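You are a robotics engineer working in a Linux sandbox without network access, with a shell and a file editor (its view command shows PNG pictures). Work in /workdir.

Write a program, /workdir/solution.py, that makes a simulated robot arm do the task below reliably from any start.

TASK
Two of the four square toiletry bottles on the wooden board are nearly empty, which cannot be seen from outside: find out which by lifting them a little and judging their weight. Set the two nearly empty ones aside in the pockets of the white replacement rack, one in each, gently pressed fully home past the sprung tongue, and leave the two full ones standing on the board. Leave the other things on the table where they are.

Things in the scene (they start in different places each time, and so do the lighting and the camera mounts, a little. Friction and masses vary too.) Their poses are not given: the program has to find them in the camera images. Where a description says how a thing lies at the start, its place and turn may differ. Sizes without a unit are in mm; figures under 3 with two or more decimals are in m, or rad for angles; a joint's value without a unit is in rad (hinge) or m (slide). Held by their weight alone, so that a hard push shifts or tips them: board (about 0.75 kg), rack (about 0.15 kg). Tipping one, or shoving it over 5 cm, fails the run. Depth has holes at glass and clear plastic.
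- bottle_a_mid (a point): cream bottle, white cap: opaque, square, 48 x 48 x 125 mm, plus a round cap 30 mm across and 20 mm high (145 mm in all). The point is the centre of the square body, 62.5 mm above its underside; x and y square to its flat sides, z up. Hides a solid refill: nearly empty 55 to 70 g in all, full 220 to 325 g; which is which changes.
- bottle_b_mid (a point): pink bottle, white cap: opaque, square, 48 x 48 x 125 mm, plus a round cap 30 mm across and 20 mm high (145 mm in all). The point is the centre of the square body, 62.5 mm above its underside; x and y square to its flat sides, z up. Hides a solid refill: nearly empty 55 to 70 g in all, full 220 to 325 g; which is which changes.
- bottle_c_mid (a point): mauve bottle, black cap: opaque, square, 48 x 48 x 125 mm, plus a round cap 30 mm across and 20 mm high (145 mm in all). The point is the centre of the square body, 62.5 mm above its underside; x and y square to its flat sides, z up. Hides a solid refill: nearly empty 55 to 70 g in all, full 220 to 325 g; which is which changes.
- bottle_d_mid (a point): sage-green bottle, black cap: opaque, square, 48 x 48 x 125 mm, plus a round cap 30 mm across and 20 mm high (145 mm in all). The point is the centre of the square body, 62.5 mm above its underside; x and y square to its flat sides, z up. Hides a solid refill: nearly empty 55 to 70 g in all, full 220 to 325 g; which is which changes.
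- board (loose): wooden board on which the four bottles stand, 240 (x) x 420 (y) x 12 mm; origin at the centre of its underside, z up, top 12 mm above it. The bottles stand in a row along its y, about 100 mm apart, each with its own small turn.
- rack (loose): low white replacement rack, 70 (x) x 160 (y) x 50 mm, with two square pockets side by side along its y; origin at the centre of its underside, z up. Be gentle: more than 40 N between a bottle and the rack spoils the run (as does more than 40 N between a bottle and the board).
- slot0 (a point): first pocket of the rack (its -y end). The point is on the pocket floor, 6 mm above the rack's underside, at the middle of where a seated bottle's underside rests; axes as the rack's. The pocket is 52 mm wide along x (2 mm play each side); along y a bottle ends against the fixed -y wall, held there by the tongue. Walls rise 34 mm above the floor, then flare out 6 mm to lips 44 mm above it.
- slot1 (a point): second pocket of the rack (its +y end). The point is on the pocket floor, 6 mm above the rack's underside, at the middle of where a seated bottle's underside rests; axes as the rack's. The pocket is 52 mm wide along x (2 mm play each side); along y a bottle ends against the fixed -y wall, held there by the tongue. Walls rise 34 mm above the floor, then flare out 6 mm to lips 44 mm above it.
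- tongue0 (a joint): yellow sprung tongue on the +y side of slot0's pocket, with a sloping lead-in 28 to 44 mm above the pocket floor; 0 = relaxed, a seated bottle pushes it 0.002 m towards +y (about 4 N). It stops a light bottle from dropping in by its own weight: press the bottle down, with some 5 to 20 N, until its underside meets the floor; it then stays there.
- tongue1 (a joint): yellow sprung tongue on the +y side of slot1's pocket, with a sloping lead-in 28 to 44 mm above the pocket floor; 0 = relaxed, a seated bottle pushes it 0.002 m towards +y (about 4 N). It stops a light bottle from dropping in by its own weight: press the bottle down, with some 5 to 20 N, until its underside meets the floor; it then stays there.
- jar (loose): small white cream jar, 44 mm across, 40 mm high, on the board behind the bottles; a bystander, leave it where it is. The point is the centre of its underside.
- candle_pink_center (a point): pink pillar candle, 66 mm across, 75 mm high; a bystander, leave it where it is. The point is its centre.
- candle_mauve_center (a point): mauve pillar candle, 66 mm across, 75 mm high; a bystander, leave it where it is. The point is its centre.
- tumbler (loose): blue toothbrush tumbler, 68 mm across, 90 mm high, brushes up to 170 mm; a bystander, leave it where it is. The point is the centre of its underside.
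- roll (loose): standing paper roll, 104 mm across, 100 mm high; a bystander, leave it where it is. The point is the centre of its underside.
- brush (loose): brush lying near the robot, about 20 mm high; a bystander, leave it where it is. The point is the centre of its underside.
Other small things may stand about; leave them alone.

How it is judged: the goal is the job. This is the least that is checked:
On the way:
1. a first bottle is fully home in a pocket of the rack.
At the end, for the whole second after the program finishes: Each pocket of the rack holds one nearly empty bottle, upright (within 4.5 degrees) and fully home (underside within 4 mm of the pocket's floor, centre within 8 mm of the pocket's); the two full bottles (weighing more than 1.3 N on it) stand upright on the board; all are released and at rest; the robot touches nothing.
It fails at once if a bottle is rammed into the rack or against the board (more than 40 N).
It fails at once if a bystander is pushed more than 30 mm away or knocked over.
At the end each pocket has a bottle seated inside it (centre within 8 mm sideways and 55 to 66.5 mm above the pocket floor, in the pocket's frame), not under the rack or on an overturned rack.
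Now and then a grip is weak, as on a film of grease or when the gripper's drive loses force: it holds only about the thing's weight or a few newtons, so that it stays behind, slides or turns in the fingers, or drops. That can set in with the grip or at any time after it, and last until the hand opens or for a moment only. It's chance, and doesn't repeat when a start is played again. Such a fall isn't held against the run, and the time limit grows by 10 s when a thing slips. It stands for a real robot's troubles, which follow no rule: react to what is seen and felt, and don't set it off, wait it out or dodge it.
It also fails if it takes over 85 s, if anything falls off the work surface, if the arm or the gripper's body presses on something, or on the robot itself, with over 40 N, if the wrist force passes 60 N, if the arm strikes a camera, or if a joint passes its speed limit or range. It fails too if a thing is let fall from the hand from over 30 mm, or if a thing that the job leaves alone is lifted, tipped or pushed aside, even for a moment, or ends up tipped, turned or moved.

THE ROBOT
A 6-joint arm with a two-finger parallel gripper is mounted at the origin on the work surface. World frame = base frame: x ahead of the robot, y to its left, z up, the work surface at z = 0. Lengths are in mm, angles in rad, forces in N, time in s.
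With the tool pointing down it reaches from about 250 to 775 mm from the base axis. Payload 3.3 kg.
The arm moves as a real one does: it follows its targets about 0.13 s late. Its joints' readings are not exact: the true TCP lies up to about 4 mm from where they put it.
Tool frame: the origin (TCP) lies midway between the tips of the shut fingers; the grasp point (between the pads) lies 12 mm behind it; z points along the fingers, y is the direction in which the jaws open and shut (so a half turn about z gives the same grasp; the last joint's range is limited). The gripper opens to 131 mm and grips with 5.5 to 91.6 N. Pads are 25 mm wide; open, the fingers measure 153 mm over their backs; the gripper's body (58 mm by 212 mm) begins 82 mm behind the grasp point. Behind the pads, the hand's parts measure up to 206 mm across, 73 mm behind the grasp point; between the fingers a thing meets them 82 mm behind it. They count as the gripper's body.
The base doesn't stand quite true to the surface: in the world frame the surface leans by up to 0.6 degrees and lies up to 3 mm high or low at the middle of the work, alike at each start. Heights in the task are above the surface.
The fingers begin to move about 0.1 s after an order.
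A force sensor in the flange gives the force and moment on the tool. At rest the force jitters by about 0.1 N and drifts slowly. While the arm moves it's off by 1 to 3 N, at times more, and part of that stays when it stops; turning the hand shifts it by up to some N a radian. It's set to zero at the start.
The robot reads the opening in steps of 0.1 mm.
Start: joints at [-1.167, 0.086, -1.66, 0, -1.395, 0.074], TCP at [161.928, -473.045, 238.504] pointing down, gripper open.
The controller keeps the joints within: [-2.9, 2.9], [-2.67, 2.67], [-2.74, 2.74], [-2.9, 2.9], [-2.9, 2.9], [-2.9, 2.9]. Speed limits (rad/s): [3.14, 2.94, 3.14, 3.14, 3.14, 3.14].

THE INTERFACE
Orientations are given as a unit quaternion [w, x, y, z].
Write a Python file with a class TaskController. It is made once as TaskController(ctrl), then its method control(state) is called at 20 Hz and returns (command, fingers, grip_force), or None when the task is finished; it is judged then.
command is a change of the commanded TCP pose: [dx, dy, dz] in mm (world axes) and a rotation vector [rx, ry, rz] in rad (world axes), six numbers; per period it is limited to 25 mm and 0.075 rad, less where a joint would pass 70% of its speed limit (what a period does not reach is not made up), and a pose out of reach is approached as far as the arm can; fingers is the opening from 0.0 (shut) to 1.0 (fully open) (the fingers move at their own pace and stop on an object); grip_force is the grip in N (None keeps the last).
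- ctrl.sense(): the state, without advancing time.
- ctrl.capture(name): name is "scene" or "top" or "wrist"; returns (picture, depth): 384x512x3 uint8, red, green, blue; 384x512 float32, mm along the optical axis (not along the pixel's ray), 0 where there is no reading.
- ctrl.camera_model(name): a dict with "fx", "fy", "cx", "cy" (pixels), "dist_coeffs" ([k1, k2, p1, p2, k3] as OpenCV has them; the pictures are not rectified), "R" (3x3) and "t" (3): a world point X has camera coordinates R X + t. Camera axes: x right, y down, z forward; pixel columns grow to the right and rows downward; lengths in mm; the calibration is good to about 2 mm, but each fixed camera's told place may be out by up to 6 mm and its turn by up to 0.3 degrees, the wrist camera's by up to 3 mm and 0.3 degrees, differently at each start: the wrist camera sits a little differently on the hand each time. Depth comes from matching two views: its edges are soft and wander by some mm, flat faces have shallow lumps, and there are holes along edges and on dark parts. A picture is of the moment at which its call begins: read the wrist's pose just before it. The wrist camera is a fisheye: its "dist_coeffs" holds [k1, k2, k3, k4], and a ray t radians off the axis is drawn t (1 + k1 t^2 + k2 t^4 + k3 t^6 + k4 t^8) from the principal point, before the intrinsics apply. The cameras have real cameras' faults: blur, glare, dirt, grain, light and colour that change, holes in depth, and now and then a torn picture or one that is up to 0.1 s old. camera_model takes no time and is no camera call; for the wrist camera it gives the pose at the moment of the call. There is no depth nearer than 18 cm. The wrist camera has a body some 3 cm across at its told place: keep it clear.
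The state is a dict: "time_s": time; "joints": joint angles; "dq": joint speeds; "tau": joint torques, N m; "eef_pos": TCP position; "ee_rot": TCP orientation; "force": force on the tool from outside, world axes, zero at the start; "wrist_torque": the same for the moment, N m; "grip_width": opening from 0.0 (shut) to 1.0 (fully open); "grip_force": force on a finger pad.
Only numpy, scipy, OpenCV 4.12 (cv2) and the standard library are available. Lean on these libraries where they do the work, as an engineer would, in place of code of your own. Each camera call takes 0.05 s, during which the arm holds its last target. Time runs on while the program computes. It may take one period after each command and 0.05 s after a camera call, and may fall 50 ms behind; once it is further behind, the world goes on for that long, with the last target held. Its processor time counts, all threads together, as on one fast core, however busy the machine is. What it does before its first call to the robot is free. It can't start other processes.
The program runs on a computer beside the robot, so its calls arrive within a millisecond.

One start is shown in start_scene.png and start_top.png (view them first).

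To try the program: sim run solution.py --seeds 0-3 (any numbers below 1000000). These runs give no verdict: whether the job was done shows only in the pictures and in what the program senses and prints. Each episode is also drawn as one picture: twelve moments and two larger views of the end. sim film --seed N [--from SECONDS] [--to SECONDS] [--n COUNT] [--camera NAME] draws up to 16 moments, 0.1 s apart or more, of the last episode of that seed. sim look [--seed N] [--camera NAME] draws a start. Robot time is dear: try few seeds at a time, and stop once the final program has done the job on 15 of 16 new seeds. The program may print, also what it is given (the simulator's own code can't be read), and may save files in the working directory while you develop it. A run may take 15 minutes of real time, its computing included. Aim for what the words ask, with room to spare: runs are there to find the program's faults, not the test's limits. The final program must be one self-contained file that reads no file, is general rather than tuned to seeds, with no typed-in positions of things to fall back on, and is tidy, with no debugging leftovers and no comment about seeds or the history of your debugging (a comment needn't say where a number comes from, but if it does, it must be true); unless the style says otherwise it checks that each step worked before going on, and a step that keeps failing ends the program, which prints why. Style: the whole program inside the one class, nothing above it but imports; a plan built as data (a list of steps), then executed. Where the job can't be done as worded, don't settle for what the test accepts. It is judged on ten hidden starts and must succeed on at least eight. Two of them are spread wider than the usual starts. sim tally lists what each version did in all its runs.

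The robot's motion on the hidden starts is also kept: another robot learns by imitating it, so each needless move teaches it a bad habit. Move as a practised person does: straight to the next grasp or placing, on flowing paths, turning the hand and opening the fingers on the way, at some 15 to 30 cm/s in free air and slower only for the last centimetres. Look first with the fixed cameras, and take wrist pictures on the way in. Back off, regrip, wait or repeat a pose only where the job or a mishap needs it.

View /workdir/start_scene.png

View /workdir/start_top.png

```bash
cd /workdir; ls -la; sim --help; sim run --help; nproc; python3 -c "import cv2,scipy,numpy;print(cv2.__version__,scipy.__version__,numpy.__version__)"; python3 -c "import matplotlib"
```

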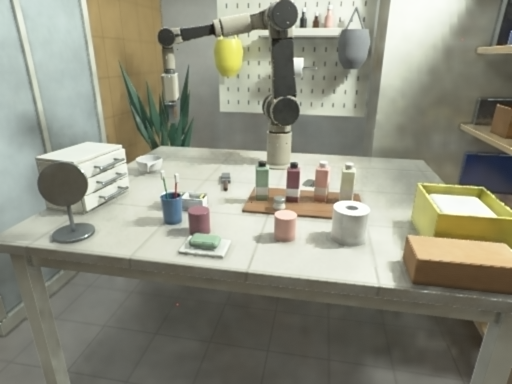

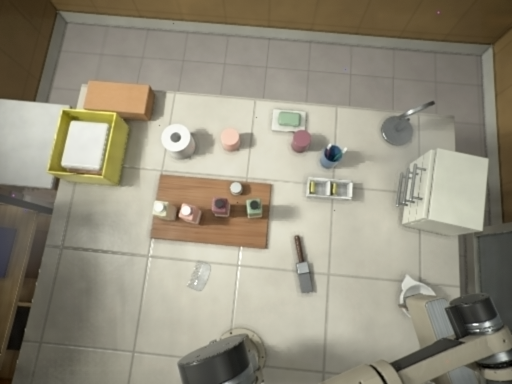

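```text
total 428
drwxr-xr-x  3 agent agent   4096 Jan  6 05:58 .
drwxr-xr-x 23 root  root    4096 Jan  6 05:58 ..
drwxr-xr-x  2 agent agent   4096 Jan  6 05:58 pics
-rw-r--r--  1 agent agent 211342 Jan  1  1970 start_scene.png
-rw-r--r--  1 agent agent 210152 Jan  1  1970 start_top.png
usage: sim [-h] {run,look,film,tally} ...

positional arguments:
  {run,look,film,tally}

options:
  -h, --help            show this help message and exit
usage: sim run [-h] [--seeds SEEDS] [--film] program

positional arguments:
  program

options:
  -h, --help     show this help message and exit
  --seeds SEEDS
  --film
4
4.12.0 1.16.1 2.3.5
Traceback (most recent call last):
  File "<string>", line 1, in <module>
    import matplotlib
ModuleNotFoundError: No module named 'matplotlib'
```

```bash
cd /workdir; mkdir -p dev data; cat > dev/grab.py <<'E'
import numpy as np, pickle, time, os
class TaskController:
    def __init__(s, ctrl):
        s.c=ctrl
        d={'state':ctrl.sense()}
        for n in ['scene','top','wrist']:
            d[n]=[(ctrl.camera_model(n),)+tuple(ctrl.capture(n)) for _ in range(2)]
        k=len(os.listdir('/workdir/data'))
        pickle.dump(d,open(f'/workdir/data/s{k}.pkl','wb'))
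        print(k,d['state'])
        for n in ['scene','top','wrist']: print(n,d[n][0][0])
    def control(s,st): return None
E
sim run dev/grab.py --seeds 0-1; sim look --help; sim film --help; ls pics data
```

```text
seed 0: ran (1.6 s)
  peaks (forces smoothed over 0.04 s; joint_speed as a share of its limit): {'wrist_N': 0.02, 'joint_speed': 0.0}
  printed:
    1 {'time_s': 0.0, 'joints': array([-1.16701236e+00,  8.64814608e-02, -1.66076186e+00,  1.18984739e-04,
           -1.39520186e+00,  7.39597268e-02]), 'dq': array([ 0.00062297, -0.00031364, -0.00155233, -0.00062866, -0.00057269,
           -0.0001556 ]), 'tau': array([-1.27806208e-01, -2.81259658e+01,  1.91227616e+01, -9.76445992e-01,
            1.00089990e-02,  1.70163994e-03]), 'eef_pos': array([ 161.87479601, -472.83221386,  238.09352524]), 'ee_rot': array([-2.71582369e-04,  8.13589819e-01, -5.81439096e-01, -3.33734169e-04]), 'force': array([0., 0., 0.]), 'wrist_torque': array([-7.9998681e-05, -1.1256070e-03,  6.8089138e-04]), 'grip_force': 0.0, 'grip_width': 1.0002744320780608}
    scene {'fx': 351.616, 'fy': 351.616, 'cx': 255.5, 'cy': 191.5, 'dist_coeffs': array([-0.05,  0.06,  0.  ,  0.  ,  0.  ]), 'R': array([[-0.17563723,  0.98432154,  0.01620687],
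           [ 0.37079272,  0.08139481, -0.92514196],
           [-0.91195632, -0.15647998, -0.37927522]]), 't': array([ 122.31754323, -137.97329601, 1758.65480409])}
    top {'fx': 340.704, 'fy': 340.704, 'cx': 255.5, 'cy': 191.5, 'dist_coeffs': array([-0.05,  0.06,  0.  ,  0.  ,  0.  ]), 'R': array([[ 0.02139637, -0.99976047, -0.00460345],
           [-0.97476942, -0.01983779, -0.22233091],
           [ 0.22218633,  0.00924438, -0.9749604 ]]), 't': array([ -34.88077083,  558.45105623, 1138.37042958])}
    wrist {'fx': 196.928, 'fy': 196.9472, 'cx': 250.23919999999998, 'cy': 201.9608, 'dist_coeffs': array([-0.02315,  0.0018 , -0.00017, -0.00064]), 'R': array([[-9.45967272e-01, -3.24261550e-01,  6.06451361e-04],
           [-3.15967517e-01,  9.22188200e-01,  2.23009982e-01],
           [-7.28728247e-02,  2.10768526e-01, -9.74815972e-01]]), 't': array([ 17.46583572, 458.21068054, 536.00799254])}
seed 1: ran (1.6 s)
  peaks (forces smoothed over 0.04 s; joint_speed as a share of its limit): {'wrist_N': 0.02, 'joint_speed': 0.0}
  printed:
    0 {'time_s': 0.0, 'joints': array([-1.16699367e+00,  8.64985967e-02, -1.66078794e+00,  1.00372872e-04,
           -1.39519658e+00,  7.40091841e-02]), 'dq': array([-0.00032259,  0.00035291, -0.00135066, -0.00011649,  0.0020585 ,
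            0.00103748]), 'tau': array([-1.26891166e-01, -2.81314991e+01,  1.91248500e+01, -9.75819345e-01,
            1.46718487e-02,  3.94324227e-03]), 'eef_pos': array([ 161.87386156, -472.82255388,  238.07379263]), 'ee_rot': array([-2.73599094e-04,  8.13581817e-01, -5.81450279e-01, -3.54707827e-04]), 'force': array([0., 0., 0.]), 'wrist_torque': array([0.01304643, 0.00869712, 0.00491604]), 'grip_force': 0.0, 'grip_width': 1.0002744320780608}
    scene {'fx': 351.616, 'fy': 351.616, 'cx': 255.5, 'cy': 191.5, 'dist_coeffs': array([-0.05,  0.06,  0.  ,  0.  ,  0.  ]), 'R': array([[-0.19089956,  0.98154962, -0.01084857],
           [ 0.39315667,  0.06632826, -0.917076  ],
           [-0.89943604, -0.17933459, -0.39856482]]), 't': array([ 139.52334301, -171.90044846, 1741.52549142])}
    top {'fx': 340.704, 'fy': 340.704, 'cx': 255.5, 'cy': 191.5, 'dist_coeffs': array([-0.05,  0.06,  0.  ,  0.  ,  0.  ]), 'R': array([[-0.10647912, -0.99426686, -0.00977772],
           [-0.96770431,  0.10588422, -0.22877262],
           [ 0.22849634, -0.01489756, -0.97343078]]), 't': array([  29.52114615,  561.74301256, 1116.79996759])}
    wrist {'fx': 196.928, 'fy': 196.9472, 'cx': 250.23919999999998, 'cy': 201.9608, 'dist_coeffs': array([-0.02315,  0.0018 , -0.00017, -0.00064]), 'R': array([[-9.45967272e-01, -3.24261550e-01,  6.06451361e-04],
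           [-3.15967517e-01,  9.22188200e-01,  2.23009982e-01],
           [-7.28728247e-02,  2.10768526e-01, -9.74815972e-01]]), 't': array([ 17.46993931, 458.21175589, 536.00548102])}
2 run
usage: sim look [-h] [--seed SEED] [--camera CAMERA]

options:
  -h, --help       show this help message and exit
  --seed SEED
  --camera CAMERA
usage: sim film [-h] [--seed SEED] [--from START] [--to STOP] [--n N]
                [--camera CAMERA]

options:
  -h, --help       show this help message and exit
  --seed SEED
  --from START
  --to STOP
  --n N
  --camera CAMERA
data:
s0.pkl
s1.pkl

pics:
```

```bash
cd /workdir; sed -i "s/k=len(os.listdir('\/workdir\/data'))/k='%05d'%(abs(int(d['top'][0][0]['t'][0]*1000))%100000)/; s/print(k,d\['state'\])/print(k)/; /print(n,d/d" dev/grab.py; sim run dev/grab.py --seeds 2-9 | grep -v peaks
cat > dev/view.py <<'E'
import pickle,glob,cv2,numpy as np
fs=sorted(glob.glob('data/s*.pkl'))
ims=[pickle.load(open(f,'rb'))['top'][0][1] for f in fs]
ims+= [ims[0]*0]*(12-len(ims))
cv2.imwrite('pics/tops.png',np.vstack([np.hstack(ims[i:i+3]) for i in range(0,12,3)])[...,::-1])
d=pickle.load(open('data/s0.pkl','rb'))
rows=[]
for n in ['scene','top','wrist']:
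    m,im,dp=d[n][0]
    lo,hi=np.percentile(dp[dp>0],[2,80])
    c=cv2.applyColorMap(np.clip((dp-lo)/(hi-lo)*255,0,255).astype('u1'),cv2.COLORMAP_TURBO); c[dp==0]=0
    rows.append(np.hstack([im[...,::-1],c]))
cv2.imwrite('pics/d.png',np.vstack(rows)); print(fs)
E
python3 dev/view.py
```

View /workdir/pics/tops.png

View /workdir/pics/d.png

```text
seed 2: ran (1.6 s)
  printed:
    69366
seed 3: ran (1.6 s)
  printed:
    34085
seed 4: ran (1.6 s)
  printed:
    14601
seed 5: ran (1.6 s)
  printed:
    12526
seed 6: ran (1.6 s)
  printed:
    22958
seed 7: ran (1.6 s)
  printed:
    60154
seed 8: ran (1.6 s)
  printed:
    12912
seed 9: ran (1.6 s)
  printed:
    66210
8 run
['data/s0.pkl', 'data/s1.pkl', 'data/s12526.pkl', 'data/s12912.pkl', 'data/s14601.pkl', 'data/s22958.pkl', 'data/s34085.pkl', 'data/s60154.pkl', 'data/s66210.pkl', 'data/s69366.pkl']
```

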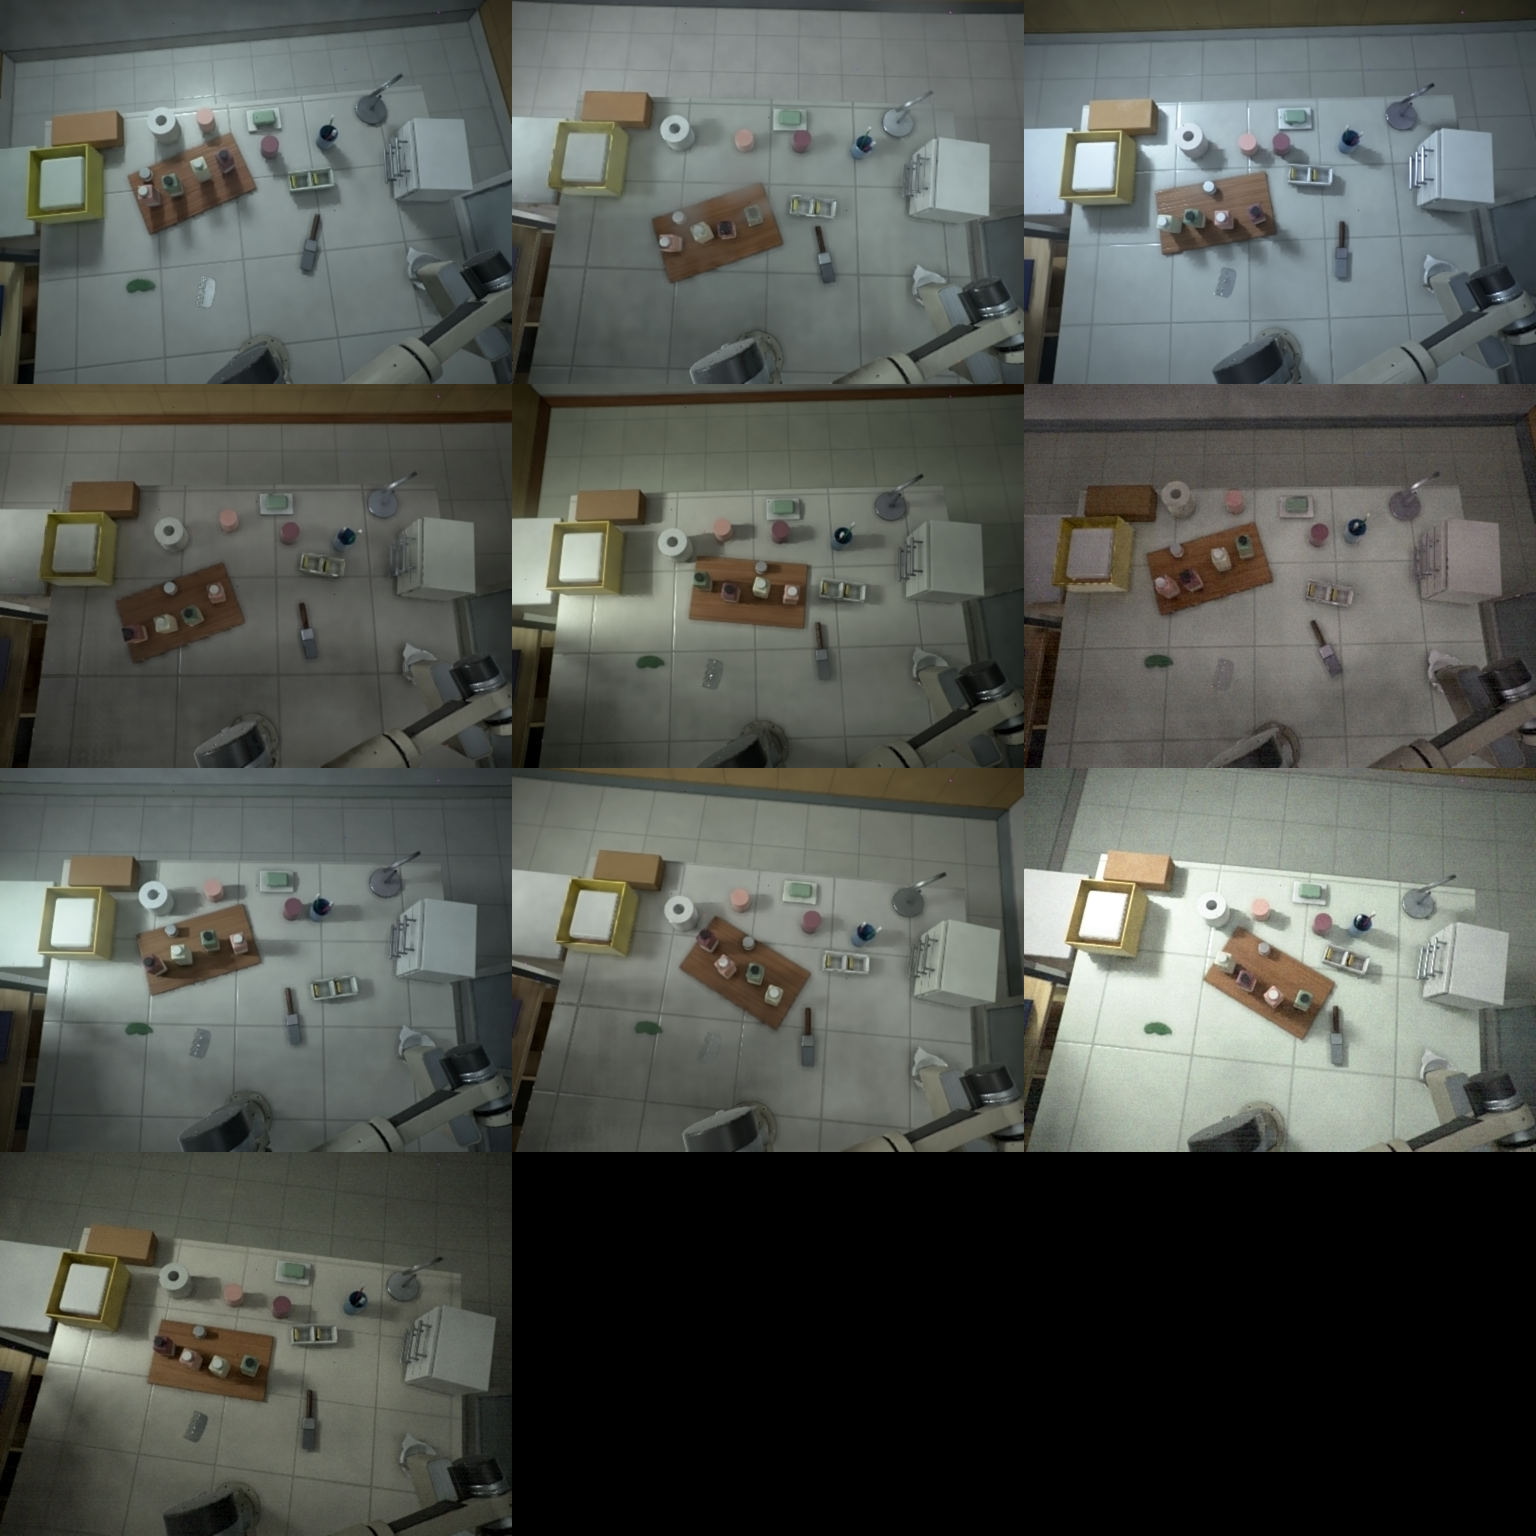

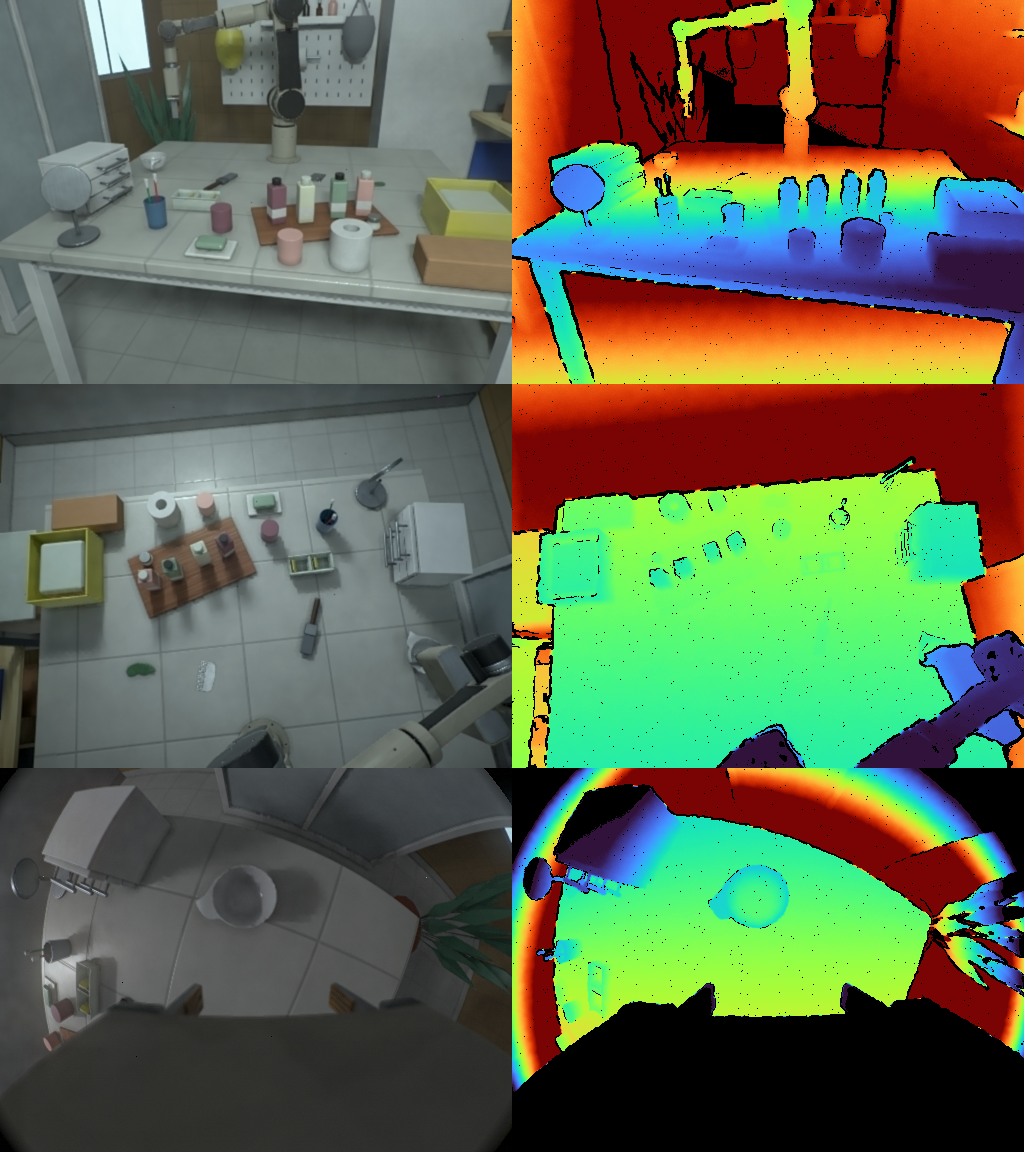

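```bash
cd /workdir; cat > dev/common.py <<'E'
import pickle,glob,cv2,numpy as np
from scipy.spatial.transform import Rotation as Ro
np.set_printoptions(precision=2,suppress=True,linewidth=160)
def rays(m):
    K=np.array([[m['fx'],0,m['cx']],[0,m['fy'],m['cy']],[0,0,1]])
    uv=np.stack(np.meshgrid(np.arange(512.),np.arange(384.)),-1).reshape(-1,1,2)
    D=np.array(m['dist_coeffs'],float)
    xy=cv2.fisheye.undistortPoints(uv,K,D) if len(D)==4 else cv2.undistortPoints(uv,K,D)
    return np.concatenate([xy.reshape(384,512,2),np.ones((384,512,1))],-1)
def cloud(m,dp):
    return (rays(m)*dp[...,None]-m['t'])@m['R']
def hmap(P,ok,x0,x1,y0,y1,res,col=None):
    p=P[ok]; i=((x1-p[:,0])/res).astype(int); j=((y1-p[:,1])/res).astype(int)
    H=np.full((int((x1-x0)/res),int((y1-y0)/res)),-20.)
    k=(i>=0)&(j>=0)&(i<H.shape[0])&(j<H.shape[1])
    np.maximum.at(H,(i[k],j[k]),p[k,2]); return H
def cm(H,lo=-10,hi=170): return cv2.applyColorMap(np.clip((H-lo)/(hi-lo)*255,0,255).astype('u1'),cv2.COLORMAP_TURBO)
E
cat > dev/v2.py <<'E'
from common import *
d=pickle.load(open('data/s0.pkl','rb'))
s=d['state'];q=s['ee_rot'];R=Ro.from_quat(q,scalar_first=True).as_matrix();m=d['wrist'][0][0]
print(R);print('cam in tool',R.T@(-m['R'].T@m['t']-s['eef_pos']));print(m['R']@R)
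rows=[]
for f in sorted(glob.glob('data/s*.pkl'))[:4]:
  d=pickle.load(open(f,'rb'));r=[]
  for n in ['top','scene']:
    m,im,dp=d[n][0];P=cloud(m,dp); print(n,-m['R'].T@m['t'])
    if n=='top':
        r.append(cv2.resize(cm(P[90:280,110:380,2]),None,fx=2,fy=2,interpolation=0))
        r.append(cv2.resize(im[90:280,110:380,::-1],None,fx=2,fy=2,interpolation=2))
    else: r.append(cv2.resize(cm(hmap(P,dp>0,270,840,-405,405,3)),(540,380),interpolation=0))
  rows.append(np.hstack(r))
cv2.imwrite('pics/d.png',np.vstack(rows))
E
python3 dev/v2.py
```

View /workdir/pics/d.png

```text
[[ 0.32 -0.95 -0.  ]
 [-0.95 -0.32  0.  ]
 [-0.   -0.   -1.  ]]
cam in tool [  66.27  -17.95 -182.3 ]
[[ 0.    1.   -0.  ]
 [-0.98  0.   -0.22]
 [-0.22  0.    0.98]]
top [ 291.56  -13.49 1215.93]
scene [1660.61  186.77  537.98]
top [ 292.18  -34.32 1233.87]
scene [1676.46  166.02  537.39]
top [ 295.4   -33.99 1246.91]
scene [1688.65  185.67  533.72]
top [ 291.84  -20.43 1249.55]
scene [1675.69  204.61  531.17]
```

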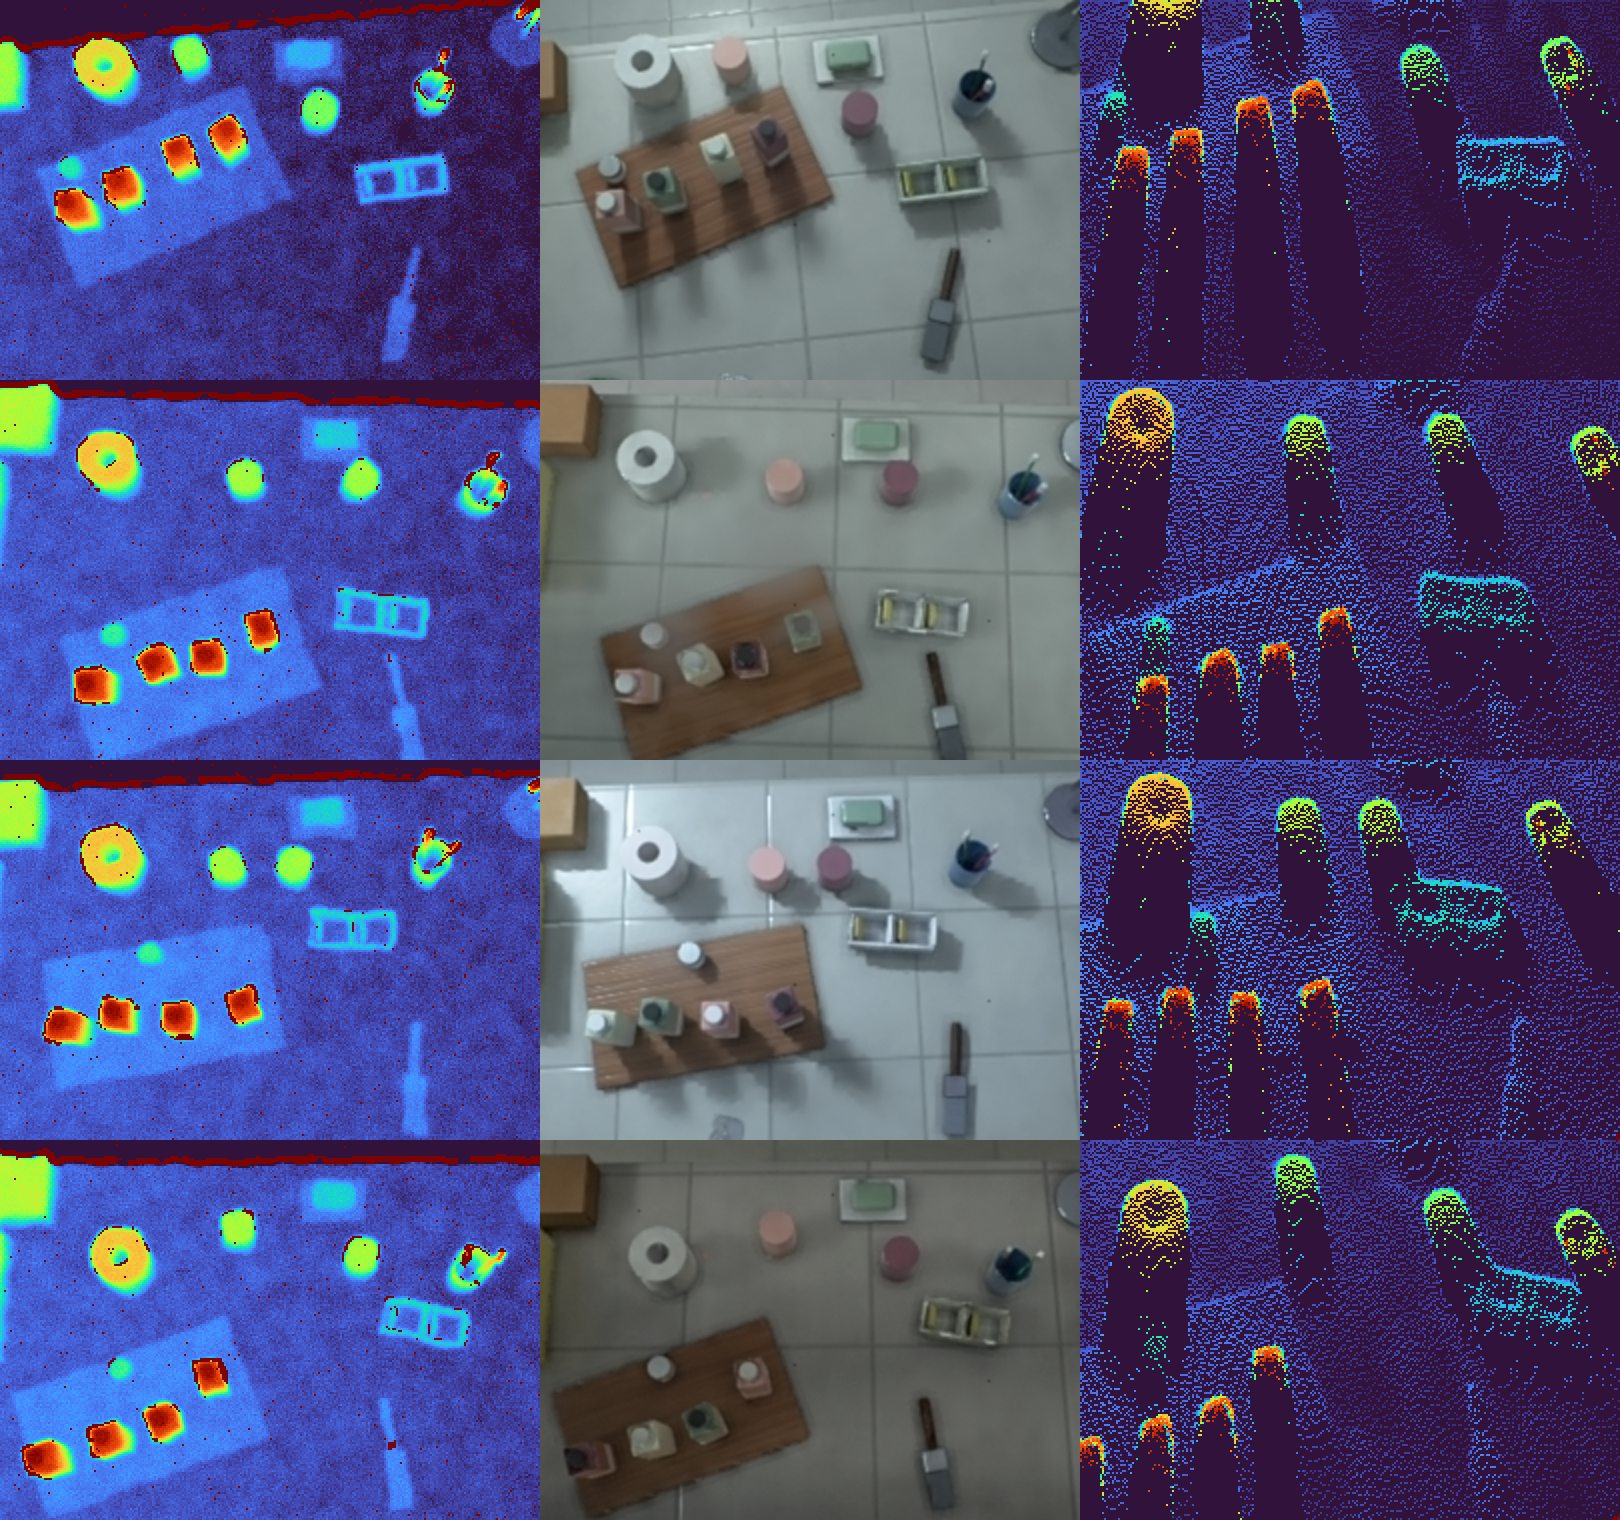

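```bash
cd /workdir; cat > dev/probe.py <<'E'
import numpy as np, cv2, pickle
from scipy import ndimage as ndi
from scipy.spatial.transform import Rotation as Ro
def rays(m):
    K=np.array([[m['fx'],0,m['cx']],[0,m['fy'],m['cy']],[0,0,1]])
    uv=np.stack(np.meshgrid(np.arange(512.),np.arange(384.)),-1).reshape(-1,1,2)
    D=np.array(m['dist_coeffs'],float)
    xy=cv2.fisheye.undistortPoints(uv,K,D) if len(D)==4 else cv2.undistortPoints(uv,K,D)
    return np.concatenate([xy.reshape(384,512,2),np.ones((384,512,1))],-1)
def coarse(m,im,dp):
    P=(rays(m)*dp[...,None]-m['t'])@m['R']
    r=np.hypot(P[...,0],P[...,1]); ok=(dp>0)&(r>230)&(r<800)&(P[...,0]>150)
    p=P[ok&(abs(P[...,2])<30)][::5];A=np.c_[p[:,:2],np.ones(len(p))];c=np.array([0,0,np.median(p[:,2])])
    for t in (10,6,4,4):
        k=abs(p[:,2]-A@c)<t;c=np.linalg.lstsq(A[k],p[k,2],rcond=None)[0]
    h=P[...,2]-P[...,:2]@c[:2]-c[2]
    lab,n=ndi.label(ndi.binary_closing(ok&(h>120)));B=[]
    for i in range(1,n+1):
        k=(lab==i)&ok&(h>120)
        if k.sum()<80: continue
        ce,sz,a=cv2.minAreaRect(P[k][:,:2].astype('f4'))
        if max(sz)<70 and min(sz)>35 and 140<np.percentile(h[k],95)<170:B.append((P[k][:,:2].mean(0),np.radians((a+45)%90-45),sz,np.percentile(h[k],95)))
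    lab,n=ndi.label(ndi.binary_closing(ok&(h>25),iterations=1));Rk=[]
    for i in range(1,n+1):
        k=(lab==i)&ok&(h>25)
        if k.sum()<80: continue
        ce,sz,a=cv2.minAreaRect(P[k][:,:2].astype('f4'))
        if 145<max(sz)<185 and 55<min(sz)<95 and np.percentile(h[k],95)<60:Rk.append((np.array(ce),np.radians((a+45)%90-45),sz))
    return c,sorted(B,key=lambda b:b[0][1]),Rk
class TaskController:
    def __init__(s, ctrl):
        s.c=ctrl; s.st=ctrl.sense(); s.log=[]; s.fr=[]; s.tag=''
        s.p=s.st['eef_pos'].copy(); R=Ro.from_quat(s.st['ee_rot'],scalar_first=True).as_matrix()
        s.yaw=np.arctan2(R[0,0],-R[1,0]); s.f=1.; s.g=s.run()
    def snap(s,n='wrist'):
        st=s.c.sense();m=s.c.camera_model(n);s.fr.append((s.tag,n,st,m)+tuple(s.c.capture(n)));return s.fr[-1][3:]
    def go(s,p,yaw,v=200,every=0):
        p0,y0=s.p.copy(),s.yaw;p=np.array(p,float)
        n=int(max(np.linalg.norm(p-p0)/v*1.5,abs(yaw-y0)*1.5,.3)/.05)
        for i in range(1,n+1):
            u=i/n;u=u*u*(3-2*u);q=p0+(p-p0)*u;y=y0+(yaw-y0)*u
            if every and i%every==0:s.snap()
            d=np.r_[q-s.p,0,0,y-s.yaw];s.p,s.yaw=q,y;yield d,s.f,30
    def wait(s,t):
        for i in range(int(t/.05)):yield np.zeros(6),s.f,30
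    def run(s):
        s.tag='top';c,B,Rk=coarse(*s.snap('top'));print(c,B,Rk)
        r,ry,_=Rk[0];s.tag='fly'
        yield from s.go([r[0],r[1]+60,240],ry,every=5);yield from s.wait(.4);s.tag='rack240';s.snap();s.snap()
        yield from s.go([r[0],r[1]+60,160],ry);yield from s.wait(.4);s.tag='rack160';s.snap()
        yield from s.go([r[0],r[1]+40,80],ry);yield from s.wait(.4);s.tag='rack80';s.snap();s.snap()
        yield from s.go([r[0],r[1]+40,200],ry)
        for i,(b,y,_,_) in enumerate(B):
            s.f=.75;s.tag='to%d'%i
            yield from s.go([*b,190],y);yield from s.wait(.4);s.tag='above%d'%i;s.snap()
            s.tag='down%d'%i;yield from s.go([*b,108],y,100,every=8);s.tag='base%d'%i;yield from s.wait(1)
            s.f=0;s.tag='close%d'%i;yield from s.wait(1.2);s.snap()
            s.tag='lift%d'%i;yield from s.go([*b,123],y,40);s.tag='held%d'%i;yield from s.wait(1.2);s.snap()
            s.tag='put%d'%i;yield from s.go([*b,108],y,40);yield from s.wait(.4);s.f=.75;s.tag='open%d'%i;yield from s.wait(1)
            s.tag='up%d'%i;yield from s.go([*b,190],y);yield from s.wait(.3);s.snap()
        pickle.dump((s.log,s.fr,(c,B,Rk)),open('/workdir/data/p%d.pkl'%r[0],'wb'));print(int(r[0]))
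    def control(s,st):
        s.st=st;s.log.append((s.tag,st,s.p.copy(),s.yaw));return next(s.g,None)
E
cat > dev/t1.py <<'E'
from common import *
from probe import coarse
for f in sorted(glob.glob('data/s*.pkl')):
    d=pickle.load(open(f,'rb'));c,B,R=coarse(*d['top'][0]);print(f,c*[1000,1000,1]);
    for b in B+R:print('  ',b[0],round(np.degrees(b[1])),np.round(b[2]),b[3:])
E
python3 dev/t1.py
```

```text
data/s0.pkl [ 1.94 12.85 -3.56]
   [674.76  65.52] 29 [47. 44.] (np.float64(156.97731641563558),)
   [652.13 147.88] 16 [50. 42.] (np.float64(156.84051968493375),)
   [605.61 245.32] 7 [49. 47.] (np.float64(156.28554783500962),)
   [577.92 326.66] 9 [54. 44.] (np.float64(157.8899489863725),)
   [ 597.16 -236.99] 1 [ 72. 165.] ()
data/s1.pkl [-1.2   8.12  4.51]
   [465.77  23.48] 18 [50. 37.] (np.float64(157.3657788541061),)
   [416.68 108.12] 10 [44. 47.] (np.float64(159.10686216195623),)
   [405.7  191.34] 31 [47. 46.] (np.float64(156.32336974359794),)
   [368.02 291.11] 1 [46. 46.] (np.float64(158.52128223628375),)
   [ 516.34 -186.09] -5 [169.  75.] ()
data/s12526.pkl [0.1  8.55 5.04]
   [470.92  50.43] 15 [46. 42.] (np.float64(155.15539898104578),)
   [452.9  156.25] -2 [45. 45.] (np.float64(158.20897628980725),)
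   [462.4  257.95] -5 [45. 47.] (np.float64(158.6910169357788),)
   [446.08 344.57] -3 [53. 43.] (np.float64(155.49544557001596),)
   [ 622.42 -146.83] -3 [156.  74.] ()
data/s12912.pkl [2.86 8.71 4.25]
   [489.29 116.76] 16 [48. 37.] (np.float64(158.14764463542676),)
   [416.07 191.37] 21 [48. 45.] (np.float64(157.56156932783327),)
   [386.26 282.05] 14 [45. 44.] (np.float64(156.25243484931528),)
   [357.04 383.34] 12 [48. 52.] (np.float64(159.61620845393583),)
   [ 603.89 -268.37] -14 [159.  76.] ()
data/s14601.pkl [-0.59  8.99 -5.81]
   [ 497.13 -112.57] -14 [43. 47.] (np.float64(157.57722088444118),)
   [523.73 -10.75] -17 [45. 47.] (np.float64(157.9745804841844),)
   [512.34  93.33] -3 [44. 43.] (np.float64(155.91616751558212),)
   [555.11 189.56] 7 [52. 48.] (np.float64(157.62888250151536),)
   [ 525.16 -306.19] -9 [164.  75.] ()
data/s22958.pkl [ 3.45  5.4  -0.7 ]
   [668.76  86.94] 15 [49. 44.] (np.float64(157.07022698696377),)
   [628.89 167.65] 11 [46. 43.] (np.float64(158.04908349812717),)
   [554.   266.07] 36 [56. 45.] (np.float64(155.9015176171227),)
   [531.99 345.83] 34 [49. 47.] (np.float64(156.562610253493),)
   [ 519.99 -208.99] -12 [161.  76.] ()
data/s34085.pkl [-0.8   6.32  7.25]
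   [589.19  29.35] 18 [52. 42.] (np.float64(156.16463986295432),)
   [595.02 126.69] 2 [53. 45.] (np.float64(156.31816657155136),)
   [546.64 225.97] 15 [48. 48.] (np.float64(157.20813599800516),)
   [505.47 318.35] 32 [52. 48.] (np.float64(156.5464283393169),)
   [ 447.17 -307.6 ] 10 [ 70. 162.] ()
data/s60154.pkl [ 6.04  8.09 -0.1 ]
   [436.44 -37.31] -15 [41. 47.] (np.float64(156.77764236001124),)
   [499.43  31.05] -13 [44. 49.] (np.float64(157.63084171723153),)
   [515.43 131.65] -40 [48. 42.] (np.float64(157.69488329427318),)
   [602.85 208.42] -26 [52. 48.] (np.float64(157.35750864363735),)
   [ 595.76 -287.51] -1 [158.  76.] ()
data/s66210.pkl [2.68 7.44 1.88]
   [ 436.94 -100.95] -21 [42. 48.] (np.float64(158.42215325413352),)
   [438.73  -2.85] -39 [45. 42.] (np.float64(157.6317945129181),)
   [480.67  93.63] -18 [50. 43.] (np.float64(158.50674632136784),)
   [538.57 170.76] -16 [46. 46.] (np.float64(157.02445315213424),)
   [ 611.72 -248.71] -15 [160.  78.] ()
data/s69366.pkl [1.08 9.67 1.  ]
   [469.02  12.06] -13 [46. 47.] (np.float64(157.81595303453452),)
   [451.17 107.13] -21 [44. 47.] (np.float64(159.60972159263812),)
   [461.51 205.76] -19 [56. 47.] (np.float64(158.88879110679522),)
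   [497.93 304.13] 3 [50. 48.] (np.float64(158.8817722913084),)
   [ 627.38 -200.76] 12 [ 75. 163.] ()
```

```bash
cd /workdir; sim run dev/probe.py --seeds 1; ls pics data
```

```text
seed 1: stopped at 46.65 s: the program stopped with an error, or used up its computing time (46.65 s)
  peaks (forces smoothed over 0.04 s; joint_speed as a share of its limit): {'wrist_N': 8.71, 'joint_speed': 0.26}
  printed:
    Traceback (most recent call last):
      File "/workdir/dev/probe.py", line 63, in control
        s.st=st;s.log.append((s.tag,st,s.p.copy(),s.yaw));return next(s.g,None)
                                                                 ~~~~^^^^^^^^^^
      File "/workdir/dev/probe.py", line 61, in run
        pickle.dump((s.log,s.fr,(c,B,Rk)),open('/workdir/data/p%d.pkl'%r[0],'wb'));print(int(r[0]))
        ~~~~~~~~~~~^^^^^^^^^^^^^^^^^^^^^^^^^^^^^^^^^^^^^^^^^^^^^^^^^^^^^^^^^^^^^^^
    OSError: [Errno 27] File too large
    [ 1.79121101e-03  1.29216207e-02 -3.46088655e+00] [(array([674.60732102,  64.21785412]), np.float64(0.688670488130089), (48.93342208862305, 46.95417022705078), np.float64(157.39281883051834)), (array([651.21617092, 147.2466883 ]), np.float64(0.45480053620995486), (45.99374008178711, 44.27788162231445), np.float64(156.15961720193928)), (array([605.98980856, 245.60361536]), np.float64(0.16679868927492253), (44.84099197387695, 50.92461395263672), np.float64(156.40622748397288)), (array([577.33061984, 326.02023783]), np.float64(0.0037011692166810032), (55.79082489013672, 47.428680419921875), np.float64(157.76320292605553))] [(array([ 596.38952637, -237.57592773]), np.float64(0.017446092622324376), (72.6037368774414, 164.90945434570312))]
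seed 1 drawn, picture: /workdir/pics/film_11_1.png
1 run
data:
p596.pkl
s0.pkl
s1.pkl
s12526.pkl
s12912.pkl
s14601.pkl
s22958.pkl
s34085.pkl
s60154.pkl
s66210.pkl
s69366.pkl

pics:
d.png
film_11_1.png
tops.png
```

```bash
cd /workdir; ls -la data/p596.pkl; cat > dev/salv.py <<'E'
import pickle,io
class U(pickle._Unpickler): pass
u=U(open('data/p596.pkl','rb'))
try: u.load()
except Exception as e: print(repr(e))
st=u.metastack+[u.stack]
print([len(s) for s in st]); log=st[0][0]; fr=[f for s in st[1:2] for f in s if isinstance(f,tuple) and len(f)==6]
print(len(log),[f[0] for f in fr]); pickle.dump((log,fr),open('data/p.pkl','wb'))
E
python3 dev/salv.py
```

View /workdir/pics/film_11_1.png

```text
-rw-r--r-- 1 agent agent 67108864 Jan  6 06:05 data/p596.pkl
EOFError()
[2, 48, 5, 5]
885 ['top', 'fly', 'fly', 'fly', 'fly', 'fly', 'fly', 'fly', 'fly', 'fly', 'fly', 'fly', 'fly', 'fly', 'fly', 'fly', 'rack240', 'rack240', 'rack160', 'rack80', 'rack80', 'above0', 'down0', 'down0', 'down0', 'close0', 'held0', 'up0', 'above1', 'down1', 'down1', 'down1', 'close1', 'held1', 'up1', 'above2', 'down2', 'down2', 'down2', 'close2', 'held2', 'up2', 'above3', 'down3', 'down3', 'down3', 'close3', 'held3']
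```

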